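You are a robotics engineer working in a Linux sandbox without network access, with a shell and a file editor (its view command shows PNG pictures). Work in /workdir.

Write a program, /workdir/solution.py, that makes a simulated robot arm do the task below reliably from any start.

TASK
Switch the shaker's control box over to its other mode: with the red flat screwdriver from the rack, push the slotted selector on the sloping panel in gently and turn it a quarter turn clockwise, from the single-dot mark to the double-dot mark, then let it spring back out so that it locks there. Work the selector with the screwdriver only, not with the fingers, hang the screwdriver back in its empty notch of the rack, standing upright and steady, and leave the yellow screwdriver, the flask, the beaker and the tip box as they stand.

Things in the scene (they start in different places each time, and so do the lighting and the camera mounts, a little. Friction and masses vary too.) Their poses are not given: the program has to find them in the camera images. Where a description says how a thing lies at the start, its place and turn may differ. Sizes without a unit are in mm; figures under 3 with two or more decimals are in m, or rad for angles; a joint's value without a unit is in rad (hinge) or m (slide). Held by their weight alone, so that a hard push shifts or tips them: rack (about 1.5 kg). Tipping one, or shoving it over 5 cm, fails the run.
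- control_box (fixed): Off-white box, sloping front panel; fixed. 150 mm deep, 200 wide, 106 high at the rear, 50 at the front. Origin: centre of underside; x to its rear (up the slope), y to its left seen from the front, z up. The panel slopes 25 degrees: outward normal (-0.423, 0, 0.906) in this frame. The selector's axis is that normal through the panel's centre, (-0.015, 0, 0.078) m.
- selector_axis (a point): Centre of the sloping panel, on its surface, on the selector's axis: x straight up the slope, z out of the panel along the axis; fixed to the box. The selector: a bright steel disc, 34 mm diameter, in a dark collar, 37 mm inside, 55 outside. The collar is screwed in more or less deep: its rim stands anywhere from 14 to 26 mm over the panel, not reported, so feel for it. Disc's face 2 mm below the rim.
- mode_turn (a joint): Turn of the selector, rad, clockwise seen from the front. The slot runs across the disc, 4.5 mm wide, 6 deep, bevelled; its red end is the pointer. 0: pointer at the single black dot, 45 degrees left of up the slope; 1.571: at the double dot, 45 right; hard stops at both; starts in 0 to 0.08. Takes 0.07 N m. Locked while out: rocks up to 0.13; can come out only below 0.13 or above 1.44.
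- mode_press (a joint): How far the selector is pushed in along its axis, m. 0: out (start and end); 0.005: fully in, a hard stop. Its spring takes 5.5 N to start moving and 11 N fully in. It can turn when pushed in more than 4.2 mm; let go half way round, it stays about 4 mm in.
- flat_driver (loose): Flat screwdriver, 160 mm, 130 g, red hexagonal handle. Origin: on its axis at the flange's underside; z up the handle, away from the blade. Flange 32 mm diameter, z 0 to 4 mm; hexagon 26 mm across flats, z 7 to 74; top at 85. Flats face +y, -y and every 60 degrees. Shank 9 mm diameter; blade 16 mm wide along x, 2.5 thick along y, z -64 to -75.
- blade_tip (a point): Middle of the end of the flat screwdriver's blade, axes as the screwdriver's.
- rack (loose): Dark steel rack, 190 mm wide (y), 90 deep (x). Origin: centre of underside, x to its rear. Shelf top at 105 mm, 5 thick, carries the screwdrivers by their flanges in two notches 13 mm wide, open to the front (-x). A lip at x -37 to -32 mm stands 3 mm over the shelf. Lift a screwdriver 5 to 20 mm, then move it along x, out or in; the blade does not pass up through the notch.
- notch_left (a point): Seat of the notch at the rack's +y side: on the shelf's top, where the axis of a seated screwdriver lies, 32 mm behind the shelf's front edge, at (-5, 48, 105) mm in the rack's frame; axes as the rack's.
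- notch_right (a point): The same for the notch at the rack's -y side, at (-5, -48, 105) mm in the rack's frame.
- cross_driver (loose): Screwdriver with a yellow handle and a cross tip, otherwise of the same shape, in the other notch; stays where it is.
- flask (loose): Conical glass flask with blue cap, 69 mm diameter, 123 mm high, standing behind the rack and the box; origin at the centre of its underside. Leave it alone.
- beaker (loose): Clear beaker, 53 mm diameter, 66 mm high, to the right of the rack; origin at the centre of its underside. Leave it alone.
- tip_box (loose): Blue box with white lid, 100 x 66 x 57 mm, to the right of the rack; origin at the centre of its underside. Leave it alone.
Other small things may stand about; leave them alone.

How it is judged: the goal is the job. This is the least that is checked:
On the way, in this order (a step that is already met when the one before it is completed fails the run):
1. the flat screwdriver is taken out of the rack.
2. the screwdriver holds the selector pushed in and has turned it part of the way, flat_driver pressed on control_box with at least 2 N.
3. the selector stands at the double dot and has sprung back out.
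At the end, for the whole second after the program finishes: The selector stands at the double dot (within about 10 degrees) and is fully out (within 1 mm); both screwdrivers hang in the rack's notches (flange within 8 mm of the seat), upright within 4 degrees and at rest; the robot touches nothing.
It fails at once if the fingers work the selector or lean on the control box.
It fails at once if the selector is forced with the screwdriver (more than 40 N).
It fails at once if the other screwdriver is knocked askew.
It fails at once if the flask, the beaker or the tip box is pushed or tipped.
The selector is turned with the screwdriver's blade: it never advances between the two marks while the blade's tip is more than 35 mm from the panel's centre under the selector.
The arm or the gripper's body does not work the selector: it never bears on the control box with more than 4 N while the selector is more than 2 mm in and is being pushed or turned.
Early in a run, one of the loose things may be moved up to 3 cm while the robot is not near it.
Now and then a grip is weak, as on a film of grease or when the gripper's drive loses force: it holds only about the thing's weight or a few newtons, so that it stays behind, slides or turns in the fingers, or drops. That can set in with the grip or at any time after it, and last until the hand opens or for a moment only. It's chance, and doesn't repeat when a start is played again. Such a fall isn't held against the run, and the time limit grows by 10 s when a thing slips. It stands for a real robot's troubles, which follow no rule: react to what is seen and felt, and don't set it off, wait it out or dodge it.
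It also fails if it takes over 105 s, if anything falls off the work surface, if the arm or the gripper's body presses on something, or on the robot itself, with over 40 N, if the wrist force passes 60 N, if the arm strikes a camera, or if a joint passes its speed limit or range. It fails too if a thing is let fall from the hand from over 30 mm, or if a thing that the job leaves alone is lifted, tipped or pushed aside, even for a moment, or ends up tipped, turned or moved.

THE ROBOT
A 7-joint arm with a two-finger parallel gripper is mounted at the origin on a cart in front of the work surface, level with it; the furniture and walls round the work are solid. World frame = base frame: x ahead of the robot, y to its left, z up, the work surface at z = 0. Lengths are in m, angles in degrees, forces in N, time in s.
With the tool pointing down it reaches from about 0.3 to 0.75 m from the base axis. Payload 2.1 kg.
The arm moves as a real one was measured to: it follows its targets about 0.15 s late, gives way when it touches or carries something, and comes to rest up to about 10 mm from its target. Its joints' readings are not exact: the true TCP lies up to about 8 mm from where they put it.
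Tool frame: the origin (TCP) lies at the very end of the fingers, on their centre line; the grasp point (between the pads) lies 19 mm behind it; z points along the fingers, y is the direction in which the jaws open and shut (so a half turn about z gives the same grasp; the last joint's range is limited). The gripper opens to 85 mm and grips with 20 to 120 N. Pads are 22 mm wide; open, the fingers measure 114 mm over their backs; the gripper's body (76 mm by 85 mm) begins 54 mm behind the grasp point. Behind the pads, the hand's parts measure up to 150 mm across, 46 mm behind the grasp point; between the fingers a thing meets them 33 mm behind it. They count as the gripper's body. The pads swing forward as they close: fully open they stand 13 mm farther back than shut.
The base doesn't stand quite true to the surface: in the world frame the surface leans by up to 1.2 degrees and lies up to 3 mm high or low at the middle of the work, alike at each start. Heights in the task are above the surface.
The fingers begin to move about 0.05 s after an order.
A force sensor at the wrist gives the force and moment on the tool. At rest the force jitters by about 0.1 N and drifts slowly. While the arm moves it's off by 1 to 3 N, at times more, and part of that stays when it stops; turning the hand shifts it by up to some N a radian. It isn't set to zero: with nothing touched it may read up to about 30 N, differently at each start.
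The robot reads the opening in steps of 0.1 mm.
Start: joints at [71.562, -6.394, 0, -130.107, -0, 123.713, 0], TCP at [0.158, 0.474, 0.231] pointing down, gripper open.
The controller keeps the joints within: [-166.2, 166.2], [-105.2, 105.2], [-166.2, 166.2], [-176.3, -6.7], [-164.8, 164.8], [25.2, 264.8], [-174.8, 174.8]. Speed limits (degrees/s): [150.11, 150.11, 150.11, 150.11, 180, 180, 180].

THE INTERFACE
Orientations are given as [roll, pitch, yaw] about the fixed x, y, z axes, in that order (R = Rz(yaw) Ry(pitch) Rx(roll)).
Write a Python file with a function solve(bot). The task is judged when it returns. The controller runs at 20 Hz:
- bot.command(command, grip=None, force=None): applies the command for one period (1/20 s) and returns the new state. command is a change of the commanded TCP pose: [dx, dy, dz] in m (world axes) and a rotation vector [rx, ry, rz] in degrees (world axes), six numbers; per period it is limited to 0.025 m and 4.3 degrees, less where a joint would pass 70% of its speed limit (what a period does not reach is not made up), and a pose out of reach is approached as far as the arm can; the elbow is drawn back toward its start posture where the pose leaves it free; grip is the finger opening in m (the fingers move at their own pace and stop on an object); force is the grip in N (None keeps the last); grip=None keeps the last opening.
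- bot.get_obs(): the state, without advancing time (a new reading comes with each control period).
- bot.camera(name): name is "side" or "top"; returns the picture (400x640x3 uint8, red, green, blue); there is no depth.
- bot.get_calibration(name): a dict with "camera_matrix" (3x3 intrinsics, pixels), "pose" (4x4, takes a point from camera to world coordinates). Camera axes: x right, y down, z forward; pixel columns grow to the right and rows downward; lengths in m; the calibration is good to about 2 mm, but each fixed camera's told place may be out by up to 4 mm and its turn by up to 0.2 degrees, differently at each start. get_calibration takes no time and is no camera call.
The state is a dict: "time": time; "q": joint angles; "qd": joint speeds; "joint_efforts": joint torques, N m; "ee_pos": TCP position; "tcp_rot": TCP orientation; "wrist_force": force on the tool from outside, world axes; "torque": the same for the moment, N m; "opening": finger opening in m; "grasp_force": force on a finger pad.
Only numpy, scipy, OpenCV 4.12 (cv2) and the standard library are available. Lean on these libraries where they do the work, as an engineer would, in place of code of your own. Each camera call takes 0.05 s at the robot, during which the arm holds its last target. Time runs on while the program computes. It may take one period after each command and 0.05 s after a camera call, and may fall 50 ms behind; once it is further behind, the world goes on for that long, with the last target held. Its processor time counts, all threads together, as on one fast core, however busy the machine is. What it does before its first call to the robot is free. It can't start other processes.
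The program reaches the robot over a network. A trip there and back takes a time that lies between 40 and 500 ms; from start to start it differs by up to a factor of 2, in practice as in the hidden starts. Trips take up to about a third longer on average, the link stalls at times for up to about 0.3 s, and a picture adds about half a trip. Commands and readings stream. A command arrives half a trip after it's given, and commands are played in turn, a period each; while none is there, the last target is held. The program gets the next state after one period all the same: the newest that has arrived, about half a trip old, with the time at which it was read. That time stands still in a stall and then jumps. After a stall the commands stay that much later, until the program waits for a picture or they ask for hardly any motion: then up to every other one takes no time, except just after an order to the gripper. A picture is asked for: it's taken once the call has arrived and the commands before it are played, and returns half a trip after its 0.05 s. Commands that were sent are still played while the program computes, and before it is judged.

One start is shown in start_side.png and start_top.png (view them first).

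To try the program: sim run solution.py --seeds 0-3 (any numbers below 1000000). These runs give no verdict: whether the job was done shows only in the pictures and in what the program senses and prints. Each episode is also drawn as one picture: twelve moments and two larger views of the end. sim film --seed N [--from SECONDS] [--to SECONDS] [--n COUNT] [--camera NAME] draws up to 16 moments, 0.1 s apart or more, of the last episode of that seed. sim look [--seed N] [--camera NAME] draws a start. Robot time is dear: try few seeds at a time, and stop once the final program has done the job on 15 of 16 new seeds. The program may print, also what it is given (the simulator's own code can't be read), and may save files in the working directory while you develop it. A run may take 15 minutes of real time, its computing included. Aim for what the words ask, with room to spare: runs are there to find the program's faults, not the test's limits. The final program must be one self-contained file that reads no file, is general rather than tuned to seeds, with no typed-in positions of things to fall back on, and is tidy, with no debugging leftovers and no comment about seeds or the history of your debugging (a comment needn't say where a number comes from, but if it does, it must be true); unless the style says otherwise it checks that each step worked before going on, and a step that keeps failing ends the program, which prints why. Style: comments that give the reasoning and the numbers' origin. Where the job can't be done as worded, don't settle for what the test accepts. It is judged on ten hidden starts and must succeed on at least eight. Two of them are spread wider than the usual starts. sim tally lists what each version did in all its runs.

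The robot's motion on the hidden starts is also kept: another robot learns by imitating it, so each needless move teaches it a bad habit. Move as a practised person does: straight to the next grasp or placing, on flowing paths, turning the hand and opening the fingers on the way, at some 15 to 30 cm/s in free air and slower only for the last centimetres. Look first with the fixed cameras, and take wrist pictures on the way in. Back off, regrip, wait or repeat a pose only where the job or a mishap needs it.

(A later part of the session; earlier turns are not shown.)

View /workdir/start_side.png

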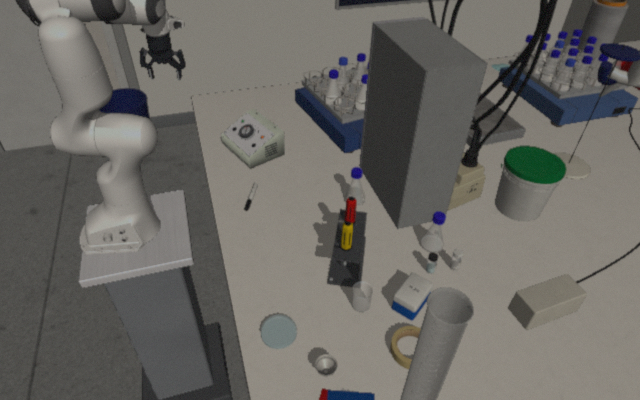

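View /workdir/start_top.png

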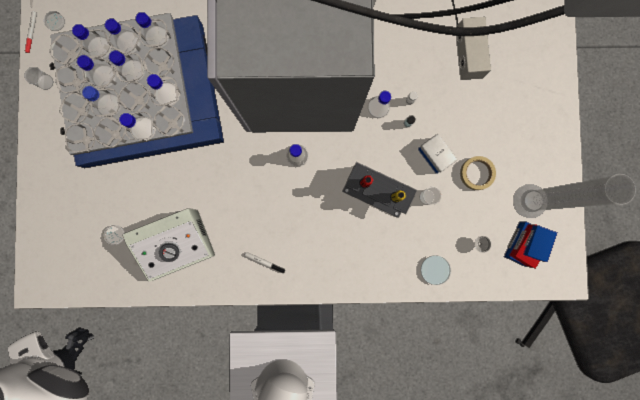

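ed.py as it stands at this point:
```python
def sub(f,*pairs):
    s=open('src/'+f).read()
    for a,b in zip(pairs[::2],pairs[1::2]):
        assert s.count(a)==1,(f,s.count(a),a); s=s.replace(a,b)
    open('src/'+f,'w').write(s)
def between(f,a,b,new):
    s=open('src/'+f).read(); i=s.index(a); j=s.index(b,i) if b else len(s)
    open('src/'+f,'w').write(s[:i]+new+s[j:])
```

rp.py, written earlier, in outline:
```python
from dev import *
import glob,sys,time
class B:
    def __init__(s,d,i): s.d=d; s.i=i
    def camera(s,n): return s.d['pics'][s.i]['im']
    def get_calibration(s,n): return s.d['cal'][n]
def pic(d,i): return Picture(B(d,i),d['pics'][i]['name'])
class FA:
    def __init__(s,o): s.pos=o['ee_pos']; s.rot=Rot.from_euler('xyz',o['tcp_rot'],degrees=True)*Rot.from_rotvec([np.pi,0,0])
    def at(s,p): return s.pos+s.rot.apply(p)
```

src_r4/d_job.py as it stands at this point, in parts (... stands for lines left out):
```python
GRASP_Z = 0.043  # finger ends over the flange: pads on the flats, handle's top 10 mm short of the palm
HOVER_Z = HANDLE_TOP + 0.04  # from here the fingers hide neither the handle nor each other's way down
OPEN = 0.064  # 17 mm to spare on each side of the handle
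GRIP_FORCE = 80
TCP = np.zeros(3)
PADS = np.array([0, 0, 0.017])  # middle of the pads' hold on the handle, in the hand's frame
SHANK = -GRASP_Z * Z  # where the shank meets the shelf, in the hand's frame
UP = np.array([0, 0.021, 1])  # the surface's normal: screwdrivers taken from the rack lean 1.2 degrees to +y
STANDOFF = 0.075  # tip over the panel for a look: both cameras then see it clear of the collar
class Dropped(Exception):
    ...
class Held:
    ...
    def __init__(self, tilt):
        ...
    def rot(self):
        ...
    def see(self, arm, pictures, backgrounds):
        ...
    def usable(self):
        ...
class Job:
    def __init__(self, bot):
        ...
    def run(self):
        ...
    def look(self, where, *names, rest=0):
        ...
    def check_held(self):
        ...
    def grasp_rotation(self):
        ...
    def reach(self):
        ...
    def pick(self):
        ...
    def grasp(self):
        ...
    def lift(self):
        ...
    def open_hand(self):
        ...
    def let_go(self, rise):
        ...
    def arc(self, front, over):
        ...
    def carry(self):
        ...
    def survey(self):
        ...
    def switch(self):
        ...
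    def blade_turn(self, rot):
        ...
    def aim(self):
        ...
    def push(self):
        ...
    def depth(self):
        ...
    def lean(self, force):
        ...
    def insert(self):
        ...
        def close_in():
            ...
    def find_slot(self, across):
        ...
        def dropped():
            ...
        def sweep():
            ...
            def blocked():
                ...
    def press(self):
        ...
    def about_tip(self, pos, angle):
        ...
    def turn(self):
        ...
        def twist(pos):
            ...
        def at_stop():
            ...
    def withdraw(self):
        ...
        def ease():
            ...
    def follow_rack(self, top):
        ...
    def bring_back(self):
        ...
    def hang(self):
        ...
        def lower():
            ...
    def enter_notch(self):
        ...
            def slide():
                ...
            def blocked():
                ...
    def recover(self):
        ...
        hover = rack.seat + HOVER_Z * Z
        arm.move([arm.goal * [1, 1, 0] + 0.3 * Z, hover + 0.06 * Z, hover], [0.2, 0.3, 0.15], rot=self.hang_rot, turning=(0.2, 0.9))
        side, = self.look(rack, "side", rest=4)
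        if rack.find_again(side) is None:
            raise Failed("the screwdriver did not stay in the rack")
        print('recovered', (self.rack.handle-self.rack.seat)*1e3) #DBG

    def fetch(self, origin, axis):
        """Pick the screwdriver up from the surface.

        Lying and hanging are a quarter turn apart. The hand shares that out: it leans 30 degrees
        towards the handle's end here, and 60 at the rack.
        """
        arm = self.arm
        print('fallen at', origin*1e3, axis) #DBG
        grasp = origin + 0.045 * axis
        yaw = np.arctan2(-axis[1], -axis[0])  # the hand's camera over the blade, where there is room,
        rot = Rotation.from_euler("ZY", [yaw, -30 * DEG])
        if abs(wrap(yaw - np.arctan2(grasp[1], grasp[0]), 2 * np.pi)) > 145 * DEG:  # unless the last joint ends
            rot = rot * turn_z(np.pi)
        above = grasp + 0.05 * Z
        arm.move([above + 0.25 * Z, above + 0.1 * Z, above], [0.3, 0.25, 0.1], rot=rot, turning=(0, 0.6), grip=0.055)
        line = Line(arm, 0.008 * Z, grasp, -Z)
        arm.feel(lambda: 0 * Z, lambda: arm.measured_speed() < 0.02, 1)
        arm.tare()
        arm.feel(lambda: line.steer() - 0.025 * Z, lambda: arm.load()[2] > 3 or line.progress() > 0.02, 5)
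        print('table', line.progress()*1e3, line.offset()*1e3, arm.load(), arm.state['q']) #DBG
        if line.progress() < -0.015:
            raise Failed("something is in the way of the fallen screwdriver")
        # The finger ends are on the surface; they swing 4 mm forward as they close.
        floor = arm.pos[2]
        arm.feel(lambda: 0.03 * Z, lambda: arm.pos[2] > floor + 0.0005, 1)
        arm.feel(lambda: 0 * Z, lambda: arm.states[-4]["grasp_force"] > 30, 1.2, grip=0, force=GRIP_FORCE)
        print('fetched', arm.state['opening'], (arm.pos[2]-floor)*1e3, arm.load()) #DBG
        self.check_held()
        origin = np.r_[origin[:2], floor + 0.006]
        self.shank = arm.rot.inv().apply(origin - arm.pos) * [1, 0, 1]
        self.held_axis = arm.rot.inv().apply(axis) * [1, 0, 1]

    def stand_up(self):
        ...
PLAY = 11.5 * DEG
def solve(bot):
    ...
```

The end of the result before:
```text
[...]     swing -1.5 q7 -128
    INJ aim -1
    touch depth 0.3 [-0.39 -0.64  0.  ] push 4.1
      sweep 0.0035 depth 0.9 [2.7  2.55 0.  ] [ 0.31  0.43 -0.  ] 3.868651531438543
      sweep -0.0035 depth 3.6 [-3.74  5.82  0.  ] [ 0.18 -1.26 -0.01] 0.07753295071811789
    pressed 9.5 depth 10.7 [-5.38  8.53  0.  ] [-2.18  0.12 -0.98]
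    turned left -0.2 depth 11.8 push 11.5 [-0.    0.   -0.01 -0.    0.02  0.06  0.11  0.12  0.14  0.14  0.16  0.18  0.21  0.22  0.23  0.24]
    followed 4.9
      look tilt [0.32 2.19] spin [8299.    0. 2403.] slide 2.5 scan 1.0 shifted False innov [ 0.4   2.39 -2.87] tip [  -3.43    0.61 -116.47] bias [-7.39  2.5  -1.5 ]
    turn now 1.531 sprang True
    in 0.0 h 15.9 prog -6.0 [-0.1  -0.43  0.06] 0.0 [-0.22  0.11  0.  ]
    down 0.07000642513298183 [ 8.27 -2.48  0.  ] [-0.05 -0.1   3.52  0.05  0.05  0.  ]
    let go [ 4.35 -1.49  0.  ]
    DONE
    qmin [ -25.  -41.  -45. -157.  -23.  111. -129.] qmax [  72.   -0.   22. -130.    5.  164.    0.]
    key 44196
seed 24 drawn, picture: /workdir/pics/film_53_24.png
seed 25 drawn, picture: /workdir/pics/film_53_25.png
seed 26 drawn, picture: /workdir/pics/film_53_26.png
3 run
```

```bash
cd /workdir; cat > inj_drop.py <<'EOF'
_cnt=[0]
def _inject(s,tag,k):
    if tag==_TAG or _cnt[0]>_AT: _cnt[0]+=1
    if _AT<_cnt[0]<=_AT+_N: return dict(grip=_OPEN,force=80)
    if _cnt[0]==_AT+_N+1: print('INJ drop at',s.log[-1]['time'],s.log[-1]['ee_pos']); return dict(grip=0,force=80)
    return k
EOF
cat > inj.sh <<'EOF'
#!/bin/bash
# inj.sh name file 'params' seeds
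(cat src/a_base.py src/b_held.py src/c_arm.py src/d_job.py; echo "_RUN='$1'"; cat src/harness.py; echo "$3"; cat $2) > run_$1.py; sim run run_$1.py --seeds $4
EOF
chmod +x inj.sh; ./inj.sh d1 inj_drop.py "_TAG,_AT,_N,_OPEN='carry',42,8,0.034" 27-28
```

```text
seed 27: ran (63.23 s, 0.44 s of it while the program computed)
  peaks (forces smoothed over 0.04 s; joint_speed as a share of its limit): {'wrist_N': 23.13, 'joint_speed': 0.46}
  printed:
    rack [ 488.71 -100.93  107.65] -34.0 left box [483.68 205.72  76.77] 18.0 rim 21.1 turn 0.00
    moved 0.3 hex change 1.9
    closed 0.025669 [-1.3   0.1   4.11  0.05  0.37  0.01] [ 3.92 -4.65  0.94]
    lift [ 2.87  1.41 14.17] shift 0.7 rise -2.1 [-1.04 -2.44 -0.44 -0.84  0.36  0.02] 0.025004000000000002 gf 79
    INJ drop at 8.7333 [0.4  0.13 0.28]
    The screwdriver slipped out of the hand.
    fallen at [258.84 400.18  15.  ] [ 0.96  0.27 -0.  ]
    table 12.757950024990055 [-0.34  0.04  0.  ] [ 0.24 -0.44  5.18 -0.5   0.62  0.07] [  40.8    36.79    6.92 -106.86   11.8   116.21 -155.54]
    fetched 0.026467 8.040804844953401 [-0.32 -0.06 -1.22 -0.   -0.12  0.01]
    stand up [array([-0.51,  1.1 ,  0.  ])] [  20.32    0.89   -0.32 -144.49  -63.7   108.13  -36.99] 1.2476072528021116
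    in 0.0 h 19.9 prog -4.7 [-0.   -0.   -0.17] 0.0 [-0.07 -0.05  0.05]
    down 1.4366183780120945 [-0.13 -0.91  0.  ] [-0.68  0.63  2.12 -0.43  0.02 -0.13]
    recovered [-4.93  3.06 -0.  ]
    closed 0.026600000000000002 [ 0.29 -0.19 -0.6  -0.01 -0.    0.01] [ 3.29 -3.89  1.59]
    lift [-1.48  3.68 15.89] shift 1.2 rise -3.7 [-0.6  -1.85 -0.36 -0.62  0.27  0.01] 0.025403000000000002 gf 78
      look tilt [-0.33  0.54] spin [4164.    0. 5063.] slide 3.7 scan 0.5 shifted False innov [-0.85  3.78  3.72] tip [  -1.7    -0.71 -117.03] bias [-3.58 -2.64  1.14]
    swing -59.1 q7 -101
      look tilt [-1.36 -0.29] spin [4164.    0. 5063.] slide 4.0 scan 0.5 shifted False innov [ 2.18 -0.62  0.23] tip [  -1.2    -1.42 -116.96] bias [-4.85 -2.9   0.68]
    swing -1.9 q7 -149
    touch depth 6.1 [-0.35 -0.46  0.  ] push 4.3
    pressed 9.8 depth 11.0 [-0.23 -0.58  0.  ] [-2.63 -0.51 -1.18]
    turned left -0.1 depth 11.4 push 14.9 [-0.01 -0.   -0.    0.04  0.05  0.1   0.1   0.09  0.1   0.09  0.08  0.08  0.08  0.07  0.06  0.06]
    followed 5.2
      look tilt [0.28 0.83] spin [4164.    0. 5063.] slide 2.1 scan 0.5 shifted False innov [ 0.85 -1.49 -1.9 ] tip [  -0.36   -1.53 -117.13] bias [-3.25 -2.89  0.05]
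    turn now 1.552 sprang True
    in 0.0 h 16.3 prog -5.9 [ 0.1   0.15 -0.31] 0.0 [-0.13  0.15 -0.  ]
    down -0.03301058205741614 [-0.58  0.1   0.  ] [-0.62  0.09  2.21  0.06  0.18  0.  ]
    let go [-2.18  1.32  0.  ]
    DONE
    WEAK from 5.4 to 38.4 min 0.0 median 0.0
    qmin [  -8.  -41.  -38. -162.  -69.   71. -156.] qmax [ 72.  37.  34. -93.  12. 166.   0.]
    key 44869
seed 28: stopped at 16.07 s: the arm or the gripper's body pressed on something with over 40 N (gripper body/arm wrist3 on control_tower_c3) (16.07 s, 0.12 s of it while the program computed)
  peaks (forces smoothed over 0.04 s; joint_speed as a share of its limit): {'wrist_N': 41.15, 'joint_speed': 0.56}
  printed:
    rack [ 441.77 -232.69  105.8 ] 25.0 left box [542.48 339.46  73.92] 13.0 rim 15.9 turn 0.08
    moved 0.2 hex change 1.3
    closed 0.025802000000000002 [-0.15  0.02 -0.22 -0.03 -0.04  0.  ] [ 3.62 -4.9   0.48]
    lift [ 2.63 -1.76 14.73] shift -0.3 rise -2.6 [-0.52  1.08 -1.26  0.3   0.19 -0.  ] 0.025004000000000002 gf 78
    INJ drop at 9.35 [ 0.42 -0.    0.29]
    The screwdriver slipped out of the hand.
    fallen at [643.29  47.33  15.  ] [ 0.99 -0.17  0.  ]
    WEAK from 5.9 to 9.8 min 0.0 median 0.0
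    qmin [ -19.  -37.  -44. -152.  -18.   94. -114.] qmax [ 72.  21.  36. -85.  11. 146.   0.]
    key 43380
seed 27 drawn, picture: /workdir/pics/film_55_27.png
seed 28 drawn, picture: /workdir/pics/film_55_28.png
2 run
```

View /workdir/pics/film_55_27.png

View /workdir/pics/film_55_28.png

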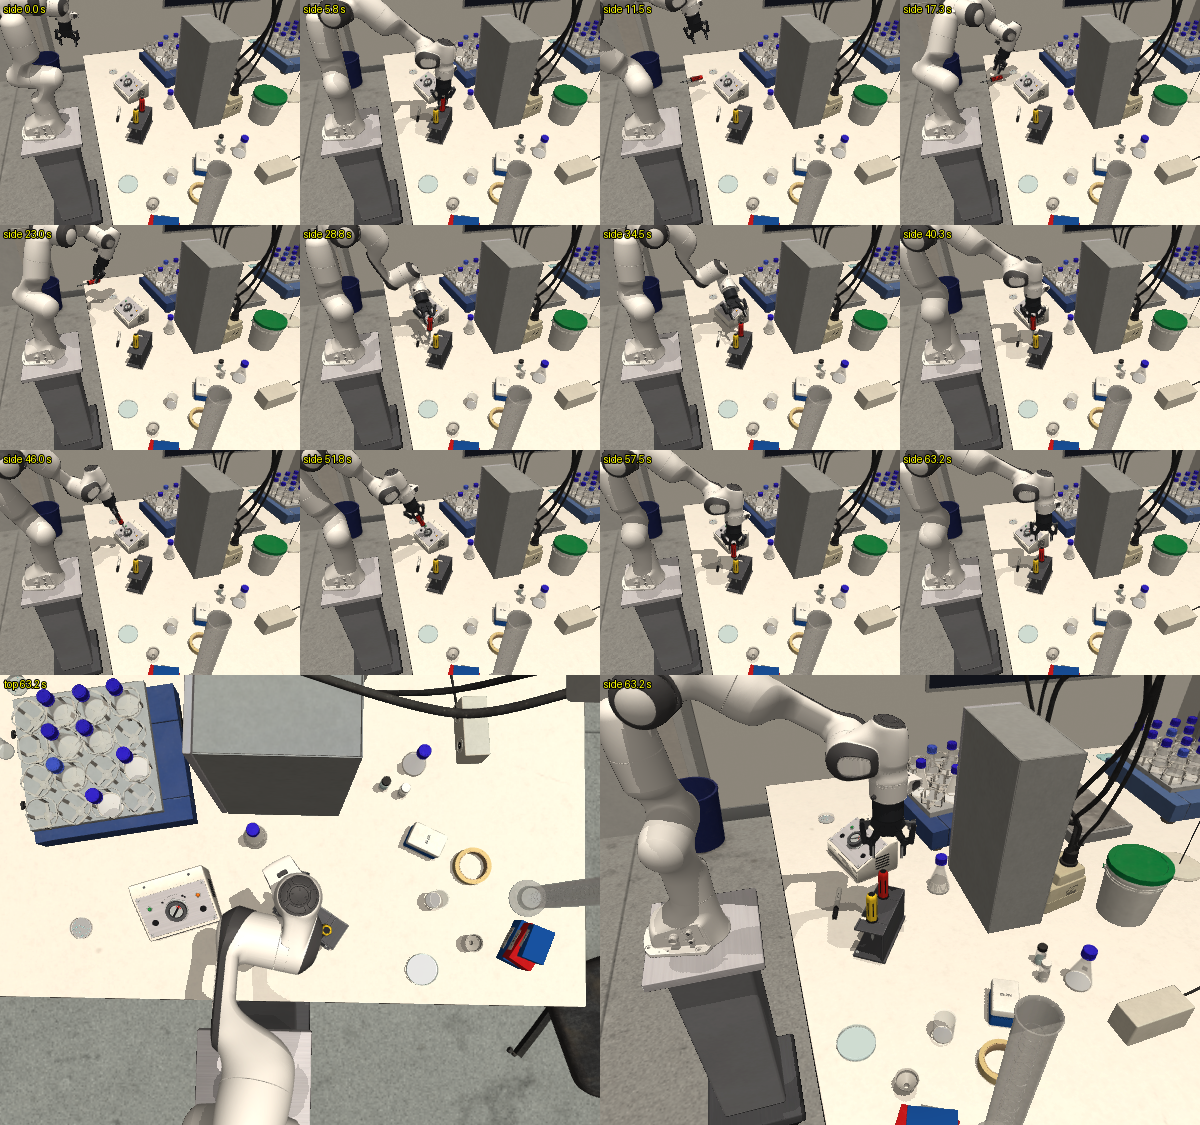

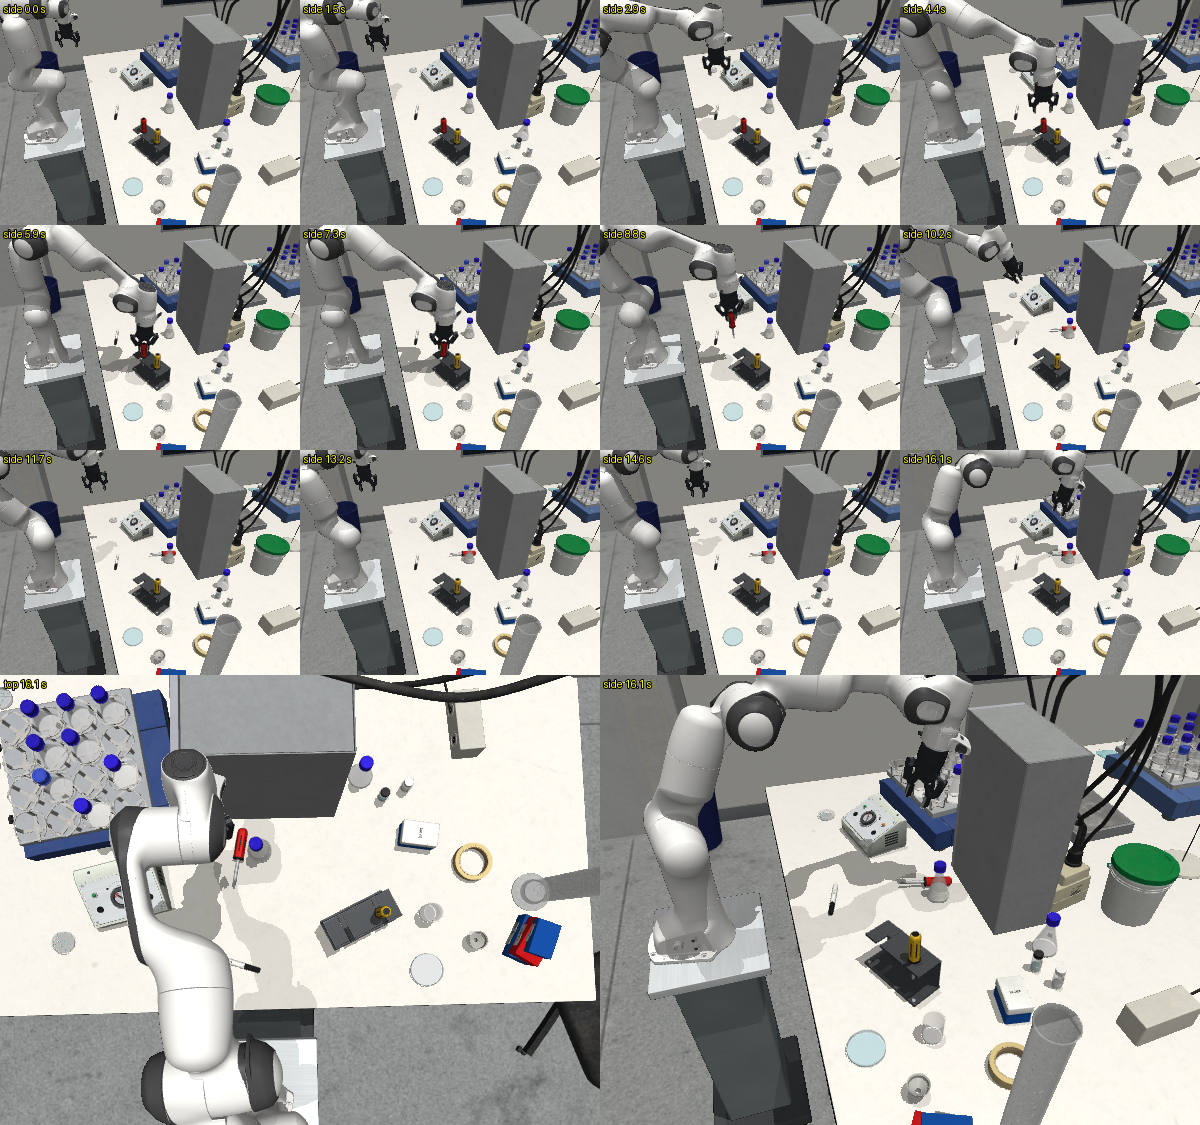

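```bash
cd /workdir; cat > e3.py <<'EOF'
from ed import *
sub('d_job.py','''        above = grasp + 0.05 * Z
''','''        if self.crowded(grasp, rot):
            raise Failed("the screwdriver has fallen where the hand has no room")
        above = grasp + 0.05 * Z
''',
'''    def fetch(self, origin, axis):''','''    def crowded(self, grasp, rot):
        """Whether the leaning hand would touch the rack, the box or the blue things, or leave the open bench."""
        top, rack, selector = self.backgrounds[0], self.rack, self.selector
        hand = grasp + rot.apply([[0, 0.04, 0], [0, -0.04, 0], [0, 0.07, 0.08], [0, -0.07, 0.08]])
        on_rack = np.abs((hand - (rack.seat + rack.other) / 2) @ np.c_[rack.inward, np.cross(Z, rack.inward)])
        on_box = np.abs(turn_z(-selector.yaw).apply(hand - selector.centre)[:, :2] - [0.015, 0])
        blue = top.blobs(top.rgb[..., 2] - top.rgb[..., 0] > 50, 0.09, 20, 2000)  # the flask's cap, the tip box
        wrist = grasp + rot.apply(0.3 * Z)
        return ((on_rack < [0.055, 0.1]).all(axis=1).any() or (on_box < [0.08, 0.105]).all(axis=1).any()
                or any(np.linalg.norm((hand - p)[:, :2], axis=1).min() < 0.045 for p in blue)
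                or wrist[0] > max(rack.seat[0], selector.centre[0]) + 0.1)  # tall apparatus stands behind the work

    def fetch(self, origin, axis):''')
EOF
python3 e3.py; (./inj.sh d2 inj_drop.py "_TAG,_AT,_N,_OPEN='carry',30,2,0.028" 29-29 > o1; ./inj.sh d3 inj_drop.py "_TAG,_AT,_N,_OPEN='insert',4,2,0.028" 30-30 >o2;  ./inj.sh d4 inj_drop.py "_TAG,_AT,_N,_OPEN='bring_back',14,2,0.028" 31-31 > o3); cat o1 o2 o3
```

```text
seed 29: ran (13.96 s, 0.13 s of it while the program computed)
  peaks (forces smoothed over 0.04 s; joint_speed as a share of its limit): {'wrist_N': 3.45, 'joint_speed': 0.3}
  printed:
    rack [ 523.88 -265.65  108.12] -1.0 left box [424.28 268.3   76.77] 22.0 rim 21.8 turn 0.03
    moved 1.7 hex change -1.5
    closed 0.025802000000000002 [-0.19 -0.43  1.26 -0.05  0.06 -0.  ] [ 4.61 -3.47  0.39]
    lift [ 0.7  -1.86 17.08] shift 2.5 rise -1.2 [-0.85 -0.29 -0.29 -0.06  0.3   0.  ] 0.025004000000000002 gf 78
    INJ drop at 8.15 [ 0.47 -0.23  0.28]
    The screwdriver slipped out of the hand.
    fallen at [ 531.74 -167.26   15.  ] [0.56 0.83 0.  ]
    Stopped: the screwdriver has fallen where the hand has no room
    WEAK from 8.2 to 8.4 min 0.0 median 0.0
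    qmin [ -18.  -38.  -42. -145.  -14.  110. -122.] qmax [  72.   16.   42. -111.   16.  128.    0.]
    key 45999
seed 29 drawn, picture: /workdir/pics/film_56_29.png
1 run
seed 30: ran (55.47 s, 0.62 s of it while the program computed)
  peaks (forces smoothed over 0.04 s; joint_speed as a share of its limit): {'wrist_N': 22.57, 'joint_speed': 0.39}
  printed:
    rack [ 515.21 -153.76  108.97] -18.0 right box [415.86 262.8   76.71] 6.0 rim 24.6 turn 0.05
    moved 0.8 hex change 1.1
    closed 0.025935 [-0.83 -0.02  2.46 -0.04  0.19 -0.  ] [ 4.78 -4.04  1.07]
    lift [ 2.05  0.97 15.18] shift 1.5 rise -1.5 [-0.59 -1.4   0.04 -0.61  0.21 -0.  ] 0.025137000000000003 gf 78
      look tilt [ 0.07 -0.16] spin [3029. 3168.    0.] slide 7.0 scan 0.4 shifted False innov [-2.86  5.84  5.  ] tip [  -1.04    0.28 -114.75] bias [-5.75 -3.59  1.33]
    swing 3.5 q7 -73
    swing 3.5 q7 -73
    INJ drop at 10.825 [0.33 0.25 0.25]
    touch depth -5.6 [-1.09 -5.13  0.  ] push 4.2
      sweep 0.0035 depth -6.2 [ 0.66 -3.06 -0.  ] [-2.28 -3.51  0.11] 3.866532958218197
      sweep -0.0035 depth -6.2 [ 0.66 -3.06 -0.  ] [-2.28 -3.51  0.11] 3.866532958218197
      sweep 0.007 depth -6.2 [ 0.66 -3.06 -0.  ] [-2.28 -3.51  0.11] 3.866532958218197
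      sweep -0.007 depth -6.0 [ 0.45 -6.04 -0.  ] [-0.52  2.23  0.  ] 3.9967084536395134
    followed 0.0
      look tilt [ 2.96 -0.17] spin [3029. 3168.    0.] slide -6.8 scan -0.2 shifted True innov [ 1.4   1.22 -8.47] tip [   1.46    7.35 -124.19] bias [-4.91 -3.43 -2.45]
    turn now 0.029 sprang False
    in 0.0 h 16.2 prog -26.9 [-0.2  -0.65 -0.25] -0.03910323258336216 [-2.41 -0.84  0.02]
    in 0.005 h 16.2 prog -4.9 [0.22 0.7  1.07] -4.705576234893541 [-0.29  0.39 -0.01]
    down -5.878388106800567 [ 0.91 -0.25  0.  ] [ 0.44  0.24  3.52  0.09 -0.09 -0.  ]
    let go [-5.51  1.39  0.  ]
    closed 0.025802000000000002 [-0.13 -0.04  1.38 -0.01  0.05  0.  ] [ 4.57 -3.48  1.72]
    lift [-0.71  0.39 13.31] shift 0.6 rise -2.4 [ 0.22 -0.11 -1.29 -0.03  0.05  0.  ] 0.025004000000000002 gf 78
      look tilt [ 0.48 -0.22] spin [1950. 2569.    0.] slide 5.5 scan 0.3 shifted False innov [-3.02  5.62  5.04] tip [  -0.97    1.23 -116.21] bias [-5.56 -3.58  1.45]
    swing 1.9 q7 -75
    swing 1.9 q7 -75
    touch depth 1.0 [-0.48 -1.07 -0.  ] push 2.3
      sweep 0.0035 depth 3.7 [-0.1  2.8  0. ] [-0.05 -0.28  0.  ] -0.3521052553922089
    pressed 9.7 depth 11.5 [-0.56 -1.05 -0.  ] [-2.7  -1.01 -1.25]
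    turned left -0.1 depth 12.4 push 15.4 [ 0.   -0.01  0.    0.    0.01  0.02  0.04  0.02 -0.03 -0.07 -0.11 -0.17 -0.2  -0.26 -0.32]
    followed 5.4
      look tilt [0.64 1.25] spin [3452. 2569.    0.] slide 4.2 scan -0.2 shifted False innov [ 0.31 -4.55 -1.35] tip [   1.13    0.12 -116.15] bias [-5.7  -6.93  0.03]
    turn now 1.562 sprang True
    in 0.0 h 16.2 prog -5.5 [-0.14 -0.46 -0.15] 0.38929058851576187 [-0.24  0.54 -0.01]
    down -0.08967982730424817 [ 3.67 -2.01  0.  ] [-1.99  0.56  8.58  0.13  0.56 -0.  ]
    let go [-1.4   0.34  0.  ]
    DONE
    WEAK from 11.0 to 11.1 min 0.2 median 25.2
    qmin [ -15.  -47.  -37. -163.  -19.  116.  -93.] qmax [  72.    8.   29. -122.    9.  160.   37.]
    key 42885
seed 30 drawn, picture: /workdir/pics/film_57_30.png
1 run
seed 31: ran (53.67 s, 0.4 s of it while the program computed)
  peaks (forces smoothed over 0.04 s; joint_speed as a share of its limit): {'wrist_N': 20.02, 'joint_speed': 0.52}
  printed:
    rack [ 473.8  -294.01  104.77] -1.0 left box [565.48  51.64  73.43] -13.0 rim 16.8 turn 0.06
    moved 0.0 hex change -1.8
    closed 0.025802000000000002 [-0.47  0.14  1.74 -0.02  0.09  0.01] [ 3.93 -4.23  0.39]
    lift [ 0.79 -2.07 16.96] shift 3.0 rise -1.6 [-1.21  0.1  -0.06 -0.06  0.39  0.01] 0.025004000000000002 gf 78
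      look tilt [0.76 1.46] spin [   0. 9213. 8501.] slide 4.8 scan 1.4 shifted False innov [3.11 3.56 4.74] tip [  -1.91    1.85 -116.72] bias [-4.59  1.63  1.68]
    swing 63.8 q7 -79
      look tilt [0.33 2.02] spin [   0. 9213. 8501.] slide 4.8 scan 1.5 shifted False innov [-2.53 -0.38  0.21] tip [  -2.83    1.07 -116.74] bias [-5.95  1.51  1.31]
    swing 0.4 q7 -18
    touch depth 6.8 [ 0.17  0.37 -0.  ] push 3.6
    pressed 9.5 depth 11.4 [ 0.32  0.24 -0.  ] [-2.54  0.83 -1.17]
    turned left -0.1 depth 12.3 push 16.6 [-0.01 -0.01 -0.01  0.01  0.02  0.08  0.12  0.14  0.16  0.17  0.17  0.18  0.18  0.18  0.16]
    followed 5.3
      look tilt [-1.34  2.18] spin [   0. 9213. 8501.] slide 3.7 scan 1.5 shifted False innov [-2.93 -2.38 -1.05] tip [  -3.33    0.04 -116.26] bias [-7.    2.76 -0.68]
    turn now 1.565 sprang True
    INJ drop at 23.375 [0.48 0.03 0.27]
    The screwdriver slipped out of the hand.
    fallen at [240.87 121.31  15.  ] [ 0.96  0.26 -0.  ]
    table 9.87452405080179 [-0.78 -0.49  0.  ] [-2.01 -0.75  7.37 -0.66  1.32 -0.02] [  25.51   15.32   -2.07 -144.34    4.32  129.36    4.67]
    fetched 0.026600000000000002 8.195618369089587 [-0.3   0.15 -1.38  0.03 -0.18 -0.  ]
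    stand up [array([-1.09,  6.08,  0.  ])] [ -24.52   -3.63    7.83 -151.43  -93.22  129.85  140.79] 1.8974321489765058
    in 0.0 h 14.1 prog -5.6 [-0.01 -0.58  0.49] -0.41071498827419023 [-0.56 -0.59  0.52]
    down -7.434587750408256 [4.32 0.28 0.  ] [-0.6  -0.07  4.88 -1.27 -0.31  0.09]
    recovered [-4.37  2.14  0.  ]
    DONE
    WEAK from 23.5 to 48.1 min 0.0 median 0.0
    qmin [ -25.  -37.  -46. -155.  -95.   80. -117.] qmax [  72.   15.   26. -118.    6.  163.  141.]
    key 43135
seed 31 drawn, picture: /workdir/pics/film_58_31.png
1 run
```

View /workdir/pics/film_56_29.png

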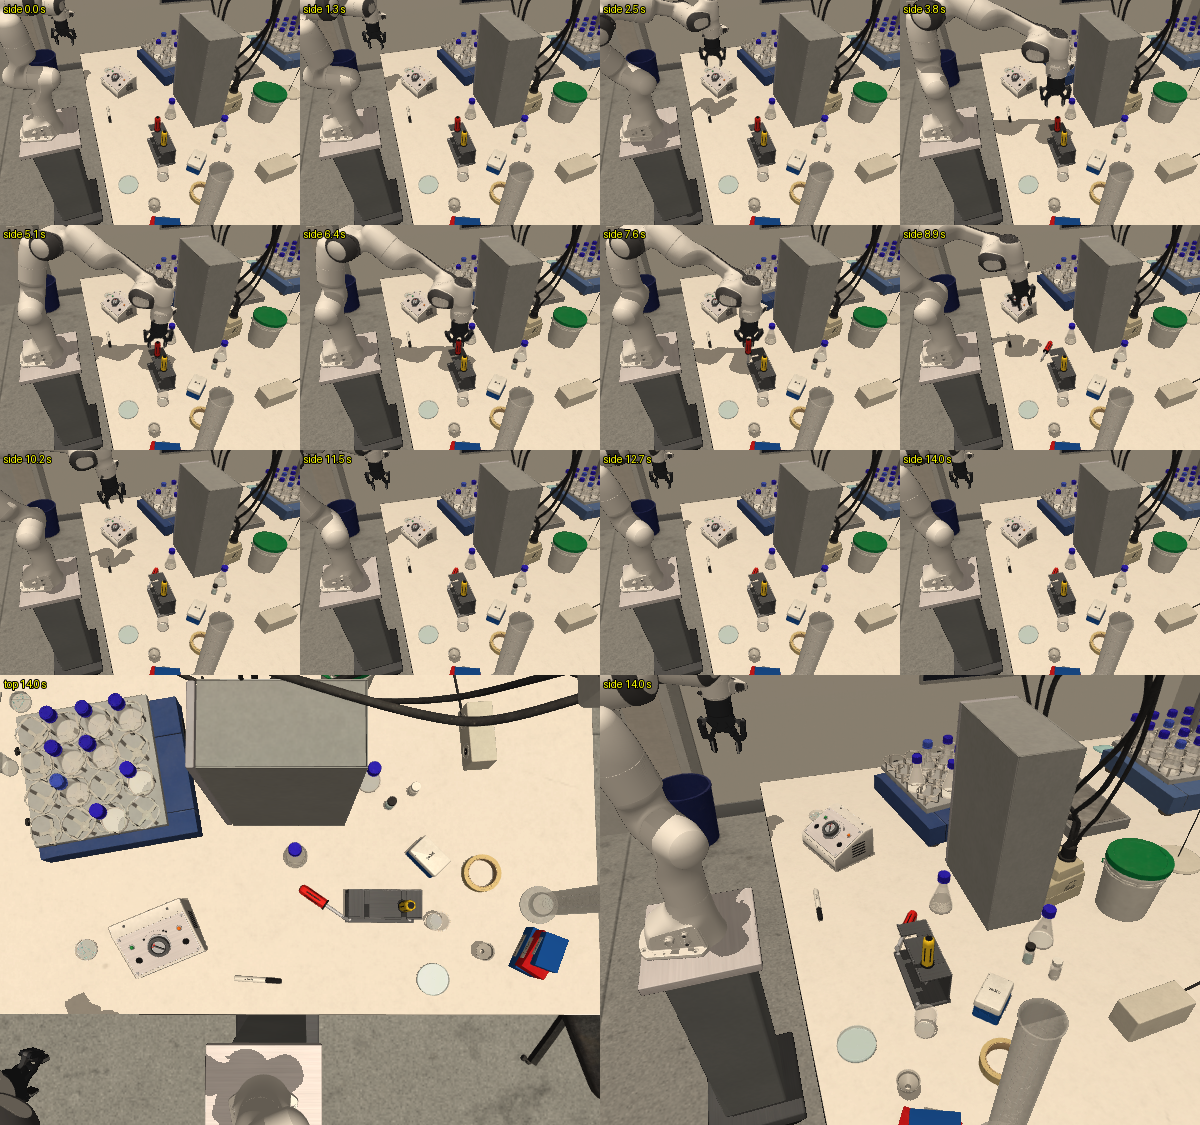

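```bash
cd /workdir; cat > e4.py <<'EOF'
from ed import *
between('d_job.py','        yaw = np.arctan2(-axis[1], -axis[0])','        above = grasp + 0.05 * Z','''        yaw = np.arctan2(-axis[1], -axis[0])
        rots = [Rotation.from_euler("ZY", [yaw, -lean * DEG]) for lean in (30, 15)]
        rot = next((r for r in rots if not self.crowded(grasp, r)), None)
        if rot is None:
            raise Failed("the screwdriver has fallen where the hand has no room")
        if abs(wrap(yaw - np.arctan2(grasp[1], grasp[0]), 2 * np.pi)) > 145 * DEG:  # the last joint's range ends
            rot = rot * turn_z(np.pi)
''')
sub('d_job.py','''or wrist[0] > max(rack.seat[0], selector.centre[0]) + 0.1)  # tall apparatus stands behind the work''','''or wrist[0] > 0.65)  # tall apparatus stands where the reach ends, at 0.75 m''',
'''it leans 30 degrees
        towards the handle's end here, and 60 at the rack.''','''it leans up to 30
        degrees towards the handle's end here, and the rest at the rack.''')
EOF
python3 e4.py
cat > inj_move.py <<'EOF'
def _fake(r,key):
    g=np.random.default_rng(key); a=g.uniform(0,6.28); d=np.r_[np.cos(a),np.sin(a),0]*g.uniform(.012,.03); t=g.uniform(-8,8)*DEG
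    c=(r.seat+r.other)/2; s0=r.seat
    print('INJ true',r.seat*1e3,r.other*1e3,'move',d*1e3,round(t/DEG))
    r.seat=c+d+turn_z(t).apply(r.seat-c); r.other=c+d+turn_z(t).apply(r.other-c); r.handle=r.seat; r.hexagon+=t
    return r.seat-s0
_reach=Job.reach
def reach(s): _fake(s.rack,int(s.rack.seat[0]*1e5)); _reach(s); print('INJ got',s.rack.seat*1e3,s.rack.other*1e3)
Job.reach=reach
_bb=Job.bring_back
def bring_back(s): s.seat_by_joints=s.seat_by_joints+_fake(s.rack,int(s.rack.seat[0]*1e6)); _bb(s); print('INJ got',s.rack.seat*1e3,s.rack.other*1e3)
Job.bring_back=bring_back
EOF
./inj.sh m1 inj_move.py "" 32-34
```

```text
seed 32: ran (43.03 s, 0.42 s of it while the program computed)
  peaks (forces smoothed over 0.04 s; joint_speed as a share of its limit): {'wrist_N': 24.97, 'joint_speed': 0.34}
  printed:
    rack [ 465.77 -118.04  105.82] 25.0 right box [437.51 185.67  74.96] 16.0 rim 21.9 turn 0.04
    INJ true [ 465.77 -118.04  105.82] [424.19 -31.24 105.82] move [-21.81  19.95   0.  ] 2
    moved 29.1 hex change -1.2
    NEW rack [ 465.8  -118.21  105.82] 25.0
    INJ got [ 465.8  -118.21  105.82] [424.94 -31.07 105.82]
    closed 0.025802000000000002 [ 0.07 -0.04 -0.08  0.01 -0.02 -0.01] [ 3.87 -4.62  0.21]
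    lift [ 2.28 -1.34 14.98] shift 0.9 rise -1.3 [-0.11  1.15 -0.18  0.4   0.15 -0.01] 0.025004000000000002 gf 80
      look tilt [0.12 1.17] spin [ 679. 6116.    0.] slide 8.1 scan 0.7 shifted False innov [-0.73 -0.2   5.02] tip [  -3.05    0.27 -113.53] bias [-1.06 -0.62  3.49]
    swing 3.3 q7 -106
    swing 3.3 q7 -106
    touch depth 2.4 [-0.05 -0.31 -0.  ] push 2.1
      sweep 0.0035 depth 2.4 [1.03 0.74 0.  ] [ 0.98 -3.69 -0.03] 1.5759232883828749
      sweep -0.0035 depth 2.3 [-1.01 -2.38 -0.  ] [ 0.76  2.07 -0.01] 4.6174121142549795
      sweep 0.007 depth 2.7 [ 0.72  0.83 -0.  ] [-1.74 -3.67  0.03] 5.010855135099623
      sweep -0.007 depth 3.0 [-1.07 -2.74  0.  ] [-0.22  3.64  0.01] 5.361206666595468
    pressed 9.9 depth 7.2 [-0.88  4.72 -0.  ] [-2.29  0.15 -0.96]
    turned left -0.1 depth 8.0 push 16.3 [-0.   -0.   -0.    0.01  0.01  0.06  0.07  0.08  0.08  0.07  0.08  0.08  0.09  0.1   0.12]
    followed 4.9
      look tilt [-0.01  1.61] spin [5708. 6116.    0.] slide 3.9 scan 1.2 shifted False innov [-4.85  6.27 -4.13] tip [  -8.14    0.8  -113.86] bias [-2.24  4.8   0.68]
    turn now 1.568 sprang True
    INJ true [ 465.8  -118.21  105.82] [424.94 -31.07 105.82] move [23.07 -5.85  0.  ] 3
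    RACK MOVED [-26.12   4.55   0.  ]
    INJ got [ 465.09 -118.34  105.82] [424.26 -31.46 105.82]
    in 0.0 h 14.8 prog -5.1 [ 0.32 -0.68 -0.23] 0.0 [-0.2  -0.11  0.  ]
    down -0.22757096741585214 [ 1.41 -0.14  0.  ] [-2.39  1.04  9.4   0.26  0.55 -0.  ]
    let go [ 1.1 -0.2  0. ]
    DONE
    qmin [ -12.  -58.  -39. -169.  -16.  112. -115.] qmax [  72.   -1.   37. -130.   40.  164.    0.]
    key 45501
seed 33: ran (30.22 s, 0.33 s of it while the program computed)
  peaks (forces smoothed over 0.04 s; joint_speed as a share of its limit): {'wrist_N': 21.71, 'joint_speed': 0.35}
  printed:
    rack [558.13 -90.49 105.7 ] 10.0 left box [411.67 140.21  74.92] -28.0 rim 17.6 turn 0.11
    INJ true [558.13 -90.49 105.7 ] [ 576.1  -185.08  105.7 ] move [20.74 13.38  0.  ] 4
    moved 21.9 hex change -3.1
    NEW rack [558.05 -90.61 105.7 ] 12.0
    INJ got [558.05 -90.61 105.7 ] [ 578.13 -184.78  105.7 ]
    closed 0.026600000000000002 [ 0.02 -0.14  0.14 -0.03  0.05 -0.  ] [ 4.45 -3.99  0.49]
    lift [ 2.96  0.97 16.36] shift 1.6 rise -2.7 [ 0.3  -0.27 -1.13 -0.07  0.03 -0.  ] 0.025004000000000002 gf 79
      look tilt [1.66 1.72] spin [7028.    0. 7165.] slide 4.2 scan 0.3 shifted False innov [-1.06  2.47  4.29] tip [  -4.57    3.96 -116.77] bias [-3.42  0.52  2.  ]
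    swing -53.4 q7 -37
      look tilt [0.84 1.38] spin [7028.    0. 7165.] slide 3.7 scan 1.7 shifted False innov [ 2.99  0.14 -0.7 ] tip [  -3.06    3.16 -117.  ] bias [-4.72  0.47  1.17]
    swing -1.5 q7 -79
    touch depth 6.9 [ 1.25 -0.31 -0.  ] push 3.5
    pressed 9.8 depth 11.4 [ 2.48 -0.19 -0.  ] [-3.04 -0.81 -0.99]
    turned left -0.3 depth 12.2 push 14.9 [-0.   -0.    0.    0.01  0.02  0.07  0.09  0.1   0.11  0.11  0.11  0.11  0.11  0.11  0.11]
    followed 5.4
      look tilt [0.28 2.74] spin [7028.    0. 7165.] slide 2.9 scan 1.7 shifted False innov [-2.49 -2.64 -0.79] tip [  -2.87    2.1  -117.13] bias [-5.5  -1.93  0.86]
    turn now 1.550 sprang True
    INJ true [558.05 -90.61 105.7 ] [ 578.13 -184.78  105.7 ] move [-23.86 -16.56   0.  ] -4
    RACK MOVED [20.53 15.86  0.  ]
    INJ got [558.33 -90.69 105.7 ] [ 576.1  -185.03  105.7 ]
    in 0.0 h 16.0 prog -4.0 [ 0.21 -1.12 -0.61] 0.0 [-0.27 -0.   -0.  ]
    down -1.6731660767383694 [-0.65  0.    0.  ] [ 0.29 -0.09  2.09 -0.02 -0.05  0.01]
    let go [-4.72 -0.51  0.  ]
    DONE
    qmin [  -4.  -43.  -31. -162.  -29.  118.  -79.] qmax [  72.   12.   26. -113.    4.  147.   12.]
    key 46215
seed 34: ran (34.95 s, 0.43 s of it while the program computed)
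  peaks (forces smoothed over 0.04 s; joint_speed as a share of its limit): {'wrist_N': 19.67, 'joint_speed': 0.51}
  printed:
    rack [ 578.12 -194.57  109.24] 36.0 right box [499.01 145.41  77.27] -25.0 rim 19.4 turn -0.02
    INJ true [ 578.12 -194.57  109.24] [ 521.11 -116.42  109.24] move [18.14  6.77  0.  ] -3
    moved 17.6 hex change 3.3
    NEW rack [ 577.86 -195.27  109.24] 35.0
    INJ got [ 577.86 -195.27  109.24] [ 521.14 -116.91  109.24]
    closed 0.025802000000000002 [-0.02 -0.62  0.04 -0.03  0.02  0.  ] [ 2.92 -0.31  1.09]
    lift [ 1.66 -3.78 16.72] shift -1.0 rise -1.7 [-0.14  0.37 -0.61  0.21  0.17 -0.02] 0.025004000000000002 gf 78
      look tilt [1.48 0.88] spin [   0. 8241. 8162.] slide 5.9 scan 1.5 shifted False innov [-10.59   0.63   5.18] tip [  -7.28    3.47 -115.72] bias [-2.92 -4.44  3.86]
    swing 59.3 q7 -44
      look tilt [0.82 2.23] spin [   0. 8241. 8162.] slide 4.4 scan 0.9 shifted False innov [-0.06 -4.18 -1.43] tip [  -3.89    2.78 -115.87] bias [-4.36 -8.77  3.15]
    swing 0.3 q7 14
    touch depth 5.9 [ 0.5   0.82 -0.  ] push 4.1
    pressed 9.6 depth 10.8 [ 1.54  0.61 -0.  ] [-2.91  0.02 -1.15]
    turned left -0.1 depth 11.6 push 18.7 [-0.02 -0.01 -0.    0.01  0.    0.01  0.09  0.11  0.1   0.1   0.09  0.07  0.06  0.04  0.03  0.  ]
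    followed 5.3
      look tilt [-2.06  1.2 ] spin [   0. 8241. 8162.] slide 3.0 scan 0.9 shifted False innov [-1.63 -7.91 -1.9 ] tip [  -2.61    0.55 -114.85] bias [-8.08 -8.1  -1.24]
    turn now 1.559 sprang True
    INJ true [ 577.86 -195.27  109.24] [ 521.14 -116.91  109.24] move [-10.96  26.92   0.  ] 2
    RACK MOVED [  8.98 -27.41   0.  ]
    INJ got [ 577.54 -194.5   109.24] [ 521.13 -116.83  109.24]
    in 0.0 h 14.1 prog -3.7 [ 0.74 -1.02 -0.14] 0.0 [-0.28 -0.37 -0.01]
    down -0.15612176134259526 [1.05 1.82 0.  ] [-0.29 -0.65  4.08 -0.09  0.12  0.01]
    let go [-2.31 -1.77  0.  ]
    DONE
    WEAK from 6.0 to 6.1 min 20.0 median 20.0
    qmin [ -15.  -37.  -39. -151.  -34.  113.  -95.] qmax [  72.   19.   31. -103.    8.  149.  134.]
    key 46339
seed 32 drawn, picture: /workdir/pics/film_61_32.png
seed 33 drawn, picture: /workdir/pics/film_61_33.png
seed 34 drawn, picture: /workdir/pics/film_61_34.png
3 run
```

```bash
cd /workdir; cat > t12.py <<'EOF'
from rp import *
P=[];T=np.arange(0,9,.05);S=[];F=[];D=[]
for f in sorted(glob.glob('data/*.pkl')):
    d=pickle.load(open(f,'rb'))
    if not isinstance(d,dict) or 'log' not in d or f[5:7] in('r1','r0'): continue
    L=[l for l in d['log'] if l.get('tag')=='find_slot']
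    if len(L)<12: continue
    L=[l for l in L if l['time']<L[0]['time']+9]
    s=Selector(pic(d,0),pic(d,1)); ac=(s.rot*turn_z(45*DEG-s.turn)).apply(Y); 
    g=lambda k:np.array([l[k] for l in L]); R=Rot.from_euler('xyz',g('tcp_rot'),degrees=True)*Rot.from_rotvec([np.pi,0,0]); W=np.c_[g('wrist_force'),g('torque')]-g('zero'); lev=R.apply([0,0,-.297])
    t=g('time')-L[0]['time']; print(f,len(L)); tip=g('ee_pos')+R.apply([0,0,-.117])
    S.append(np.interp(T,t,np.cross(W[:,3:],lev)@ac/.297**2)); F.append(np.interp(T,t,W[:,:3]@s.axis)); D.append(np.interp(T,t,(tip-tip[0])@ac*1e3))
plot('p',T,[('%d side, push, across'%i,np.c_[S[i],F[i],D[i]]) for i in range(len(S))],H=170)
EOF
OMP_NUM_THREADS=1 python3 t12.py
```

View /workdir/pics/p.png

```text
data/d3_42885.pkl 98
data/m1_45501.pkl 181
data/r3_45001.pkl 30
data/r5_44196.pkl 62
data/r5_44361.pkl 63
data/r5_46074.pkl 18
```

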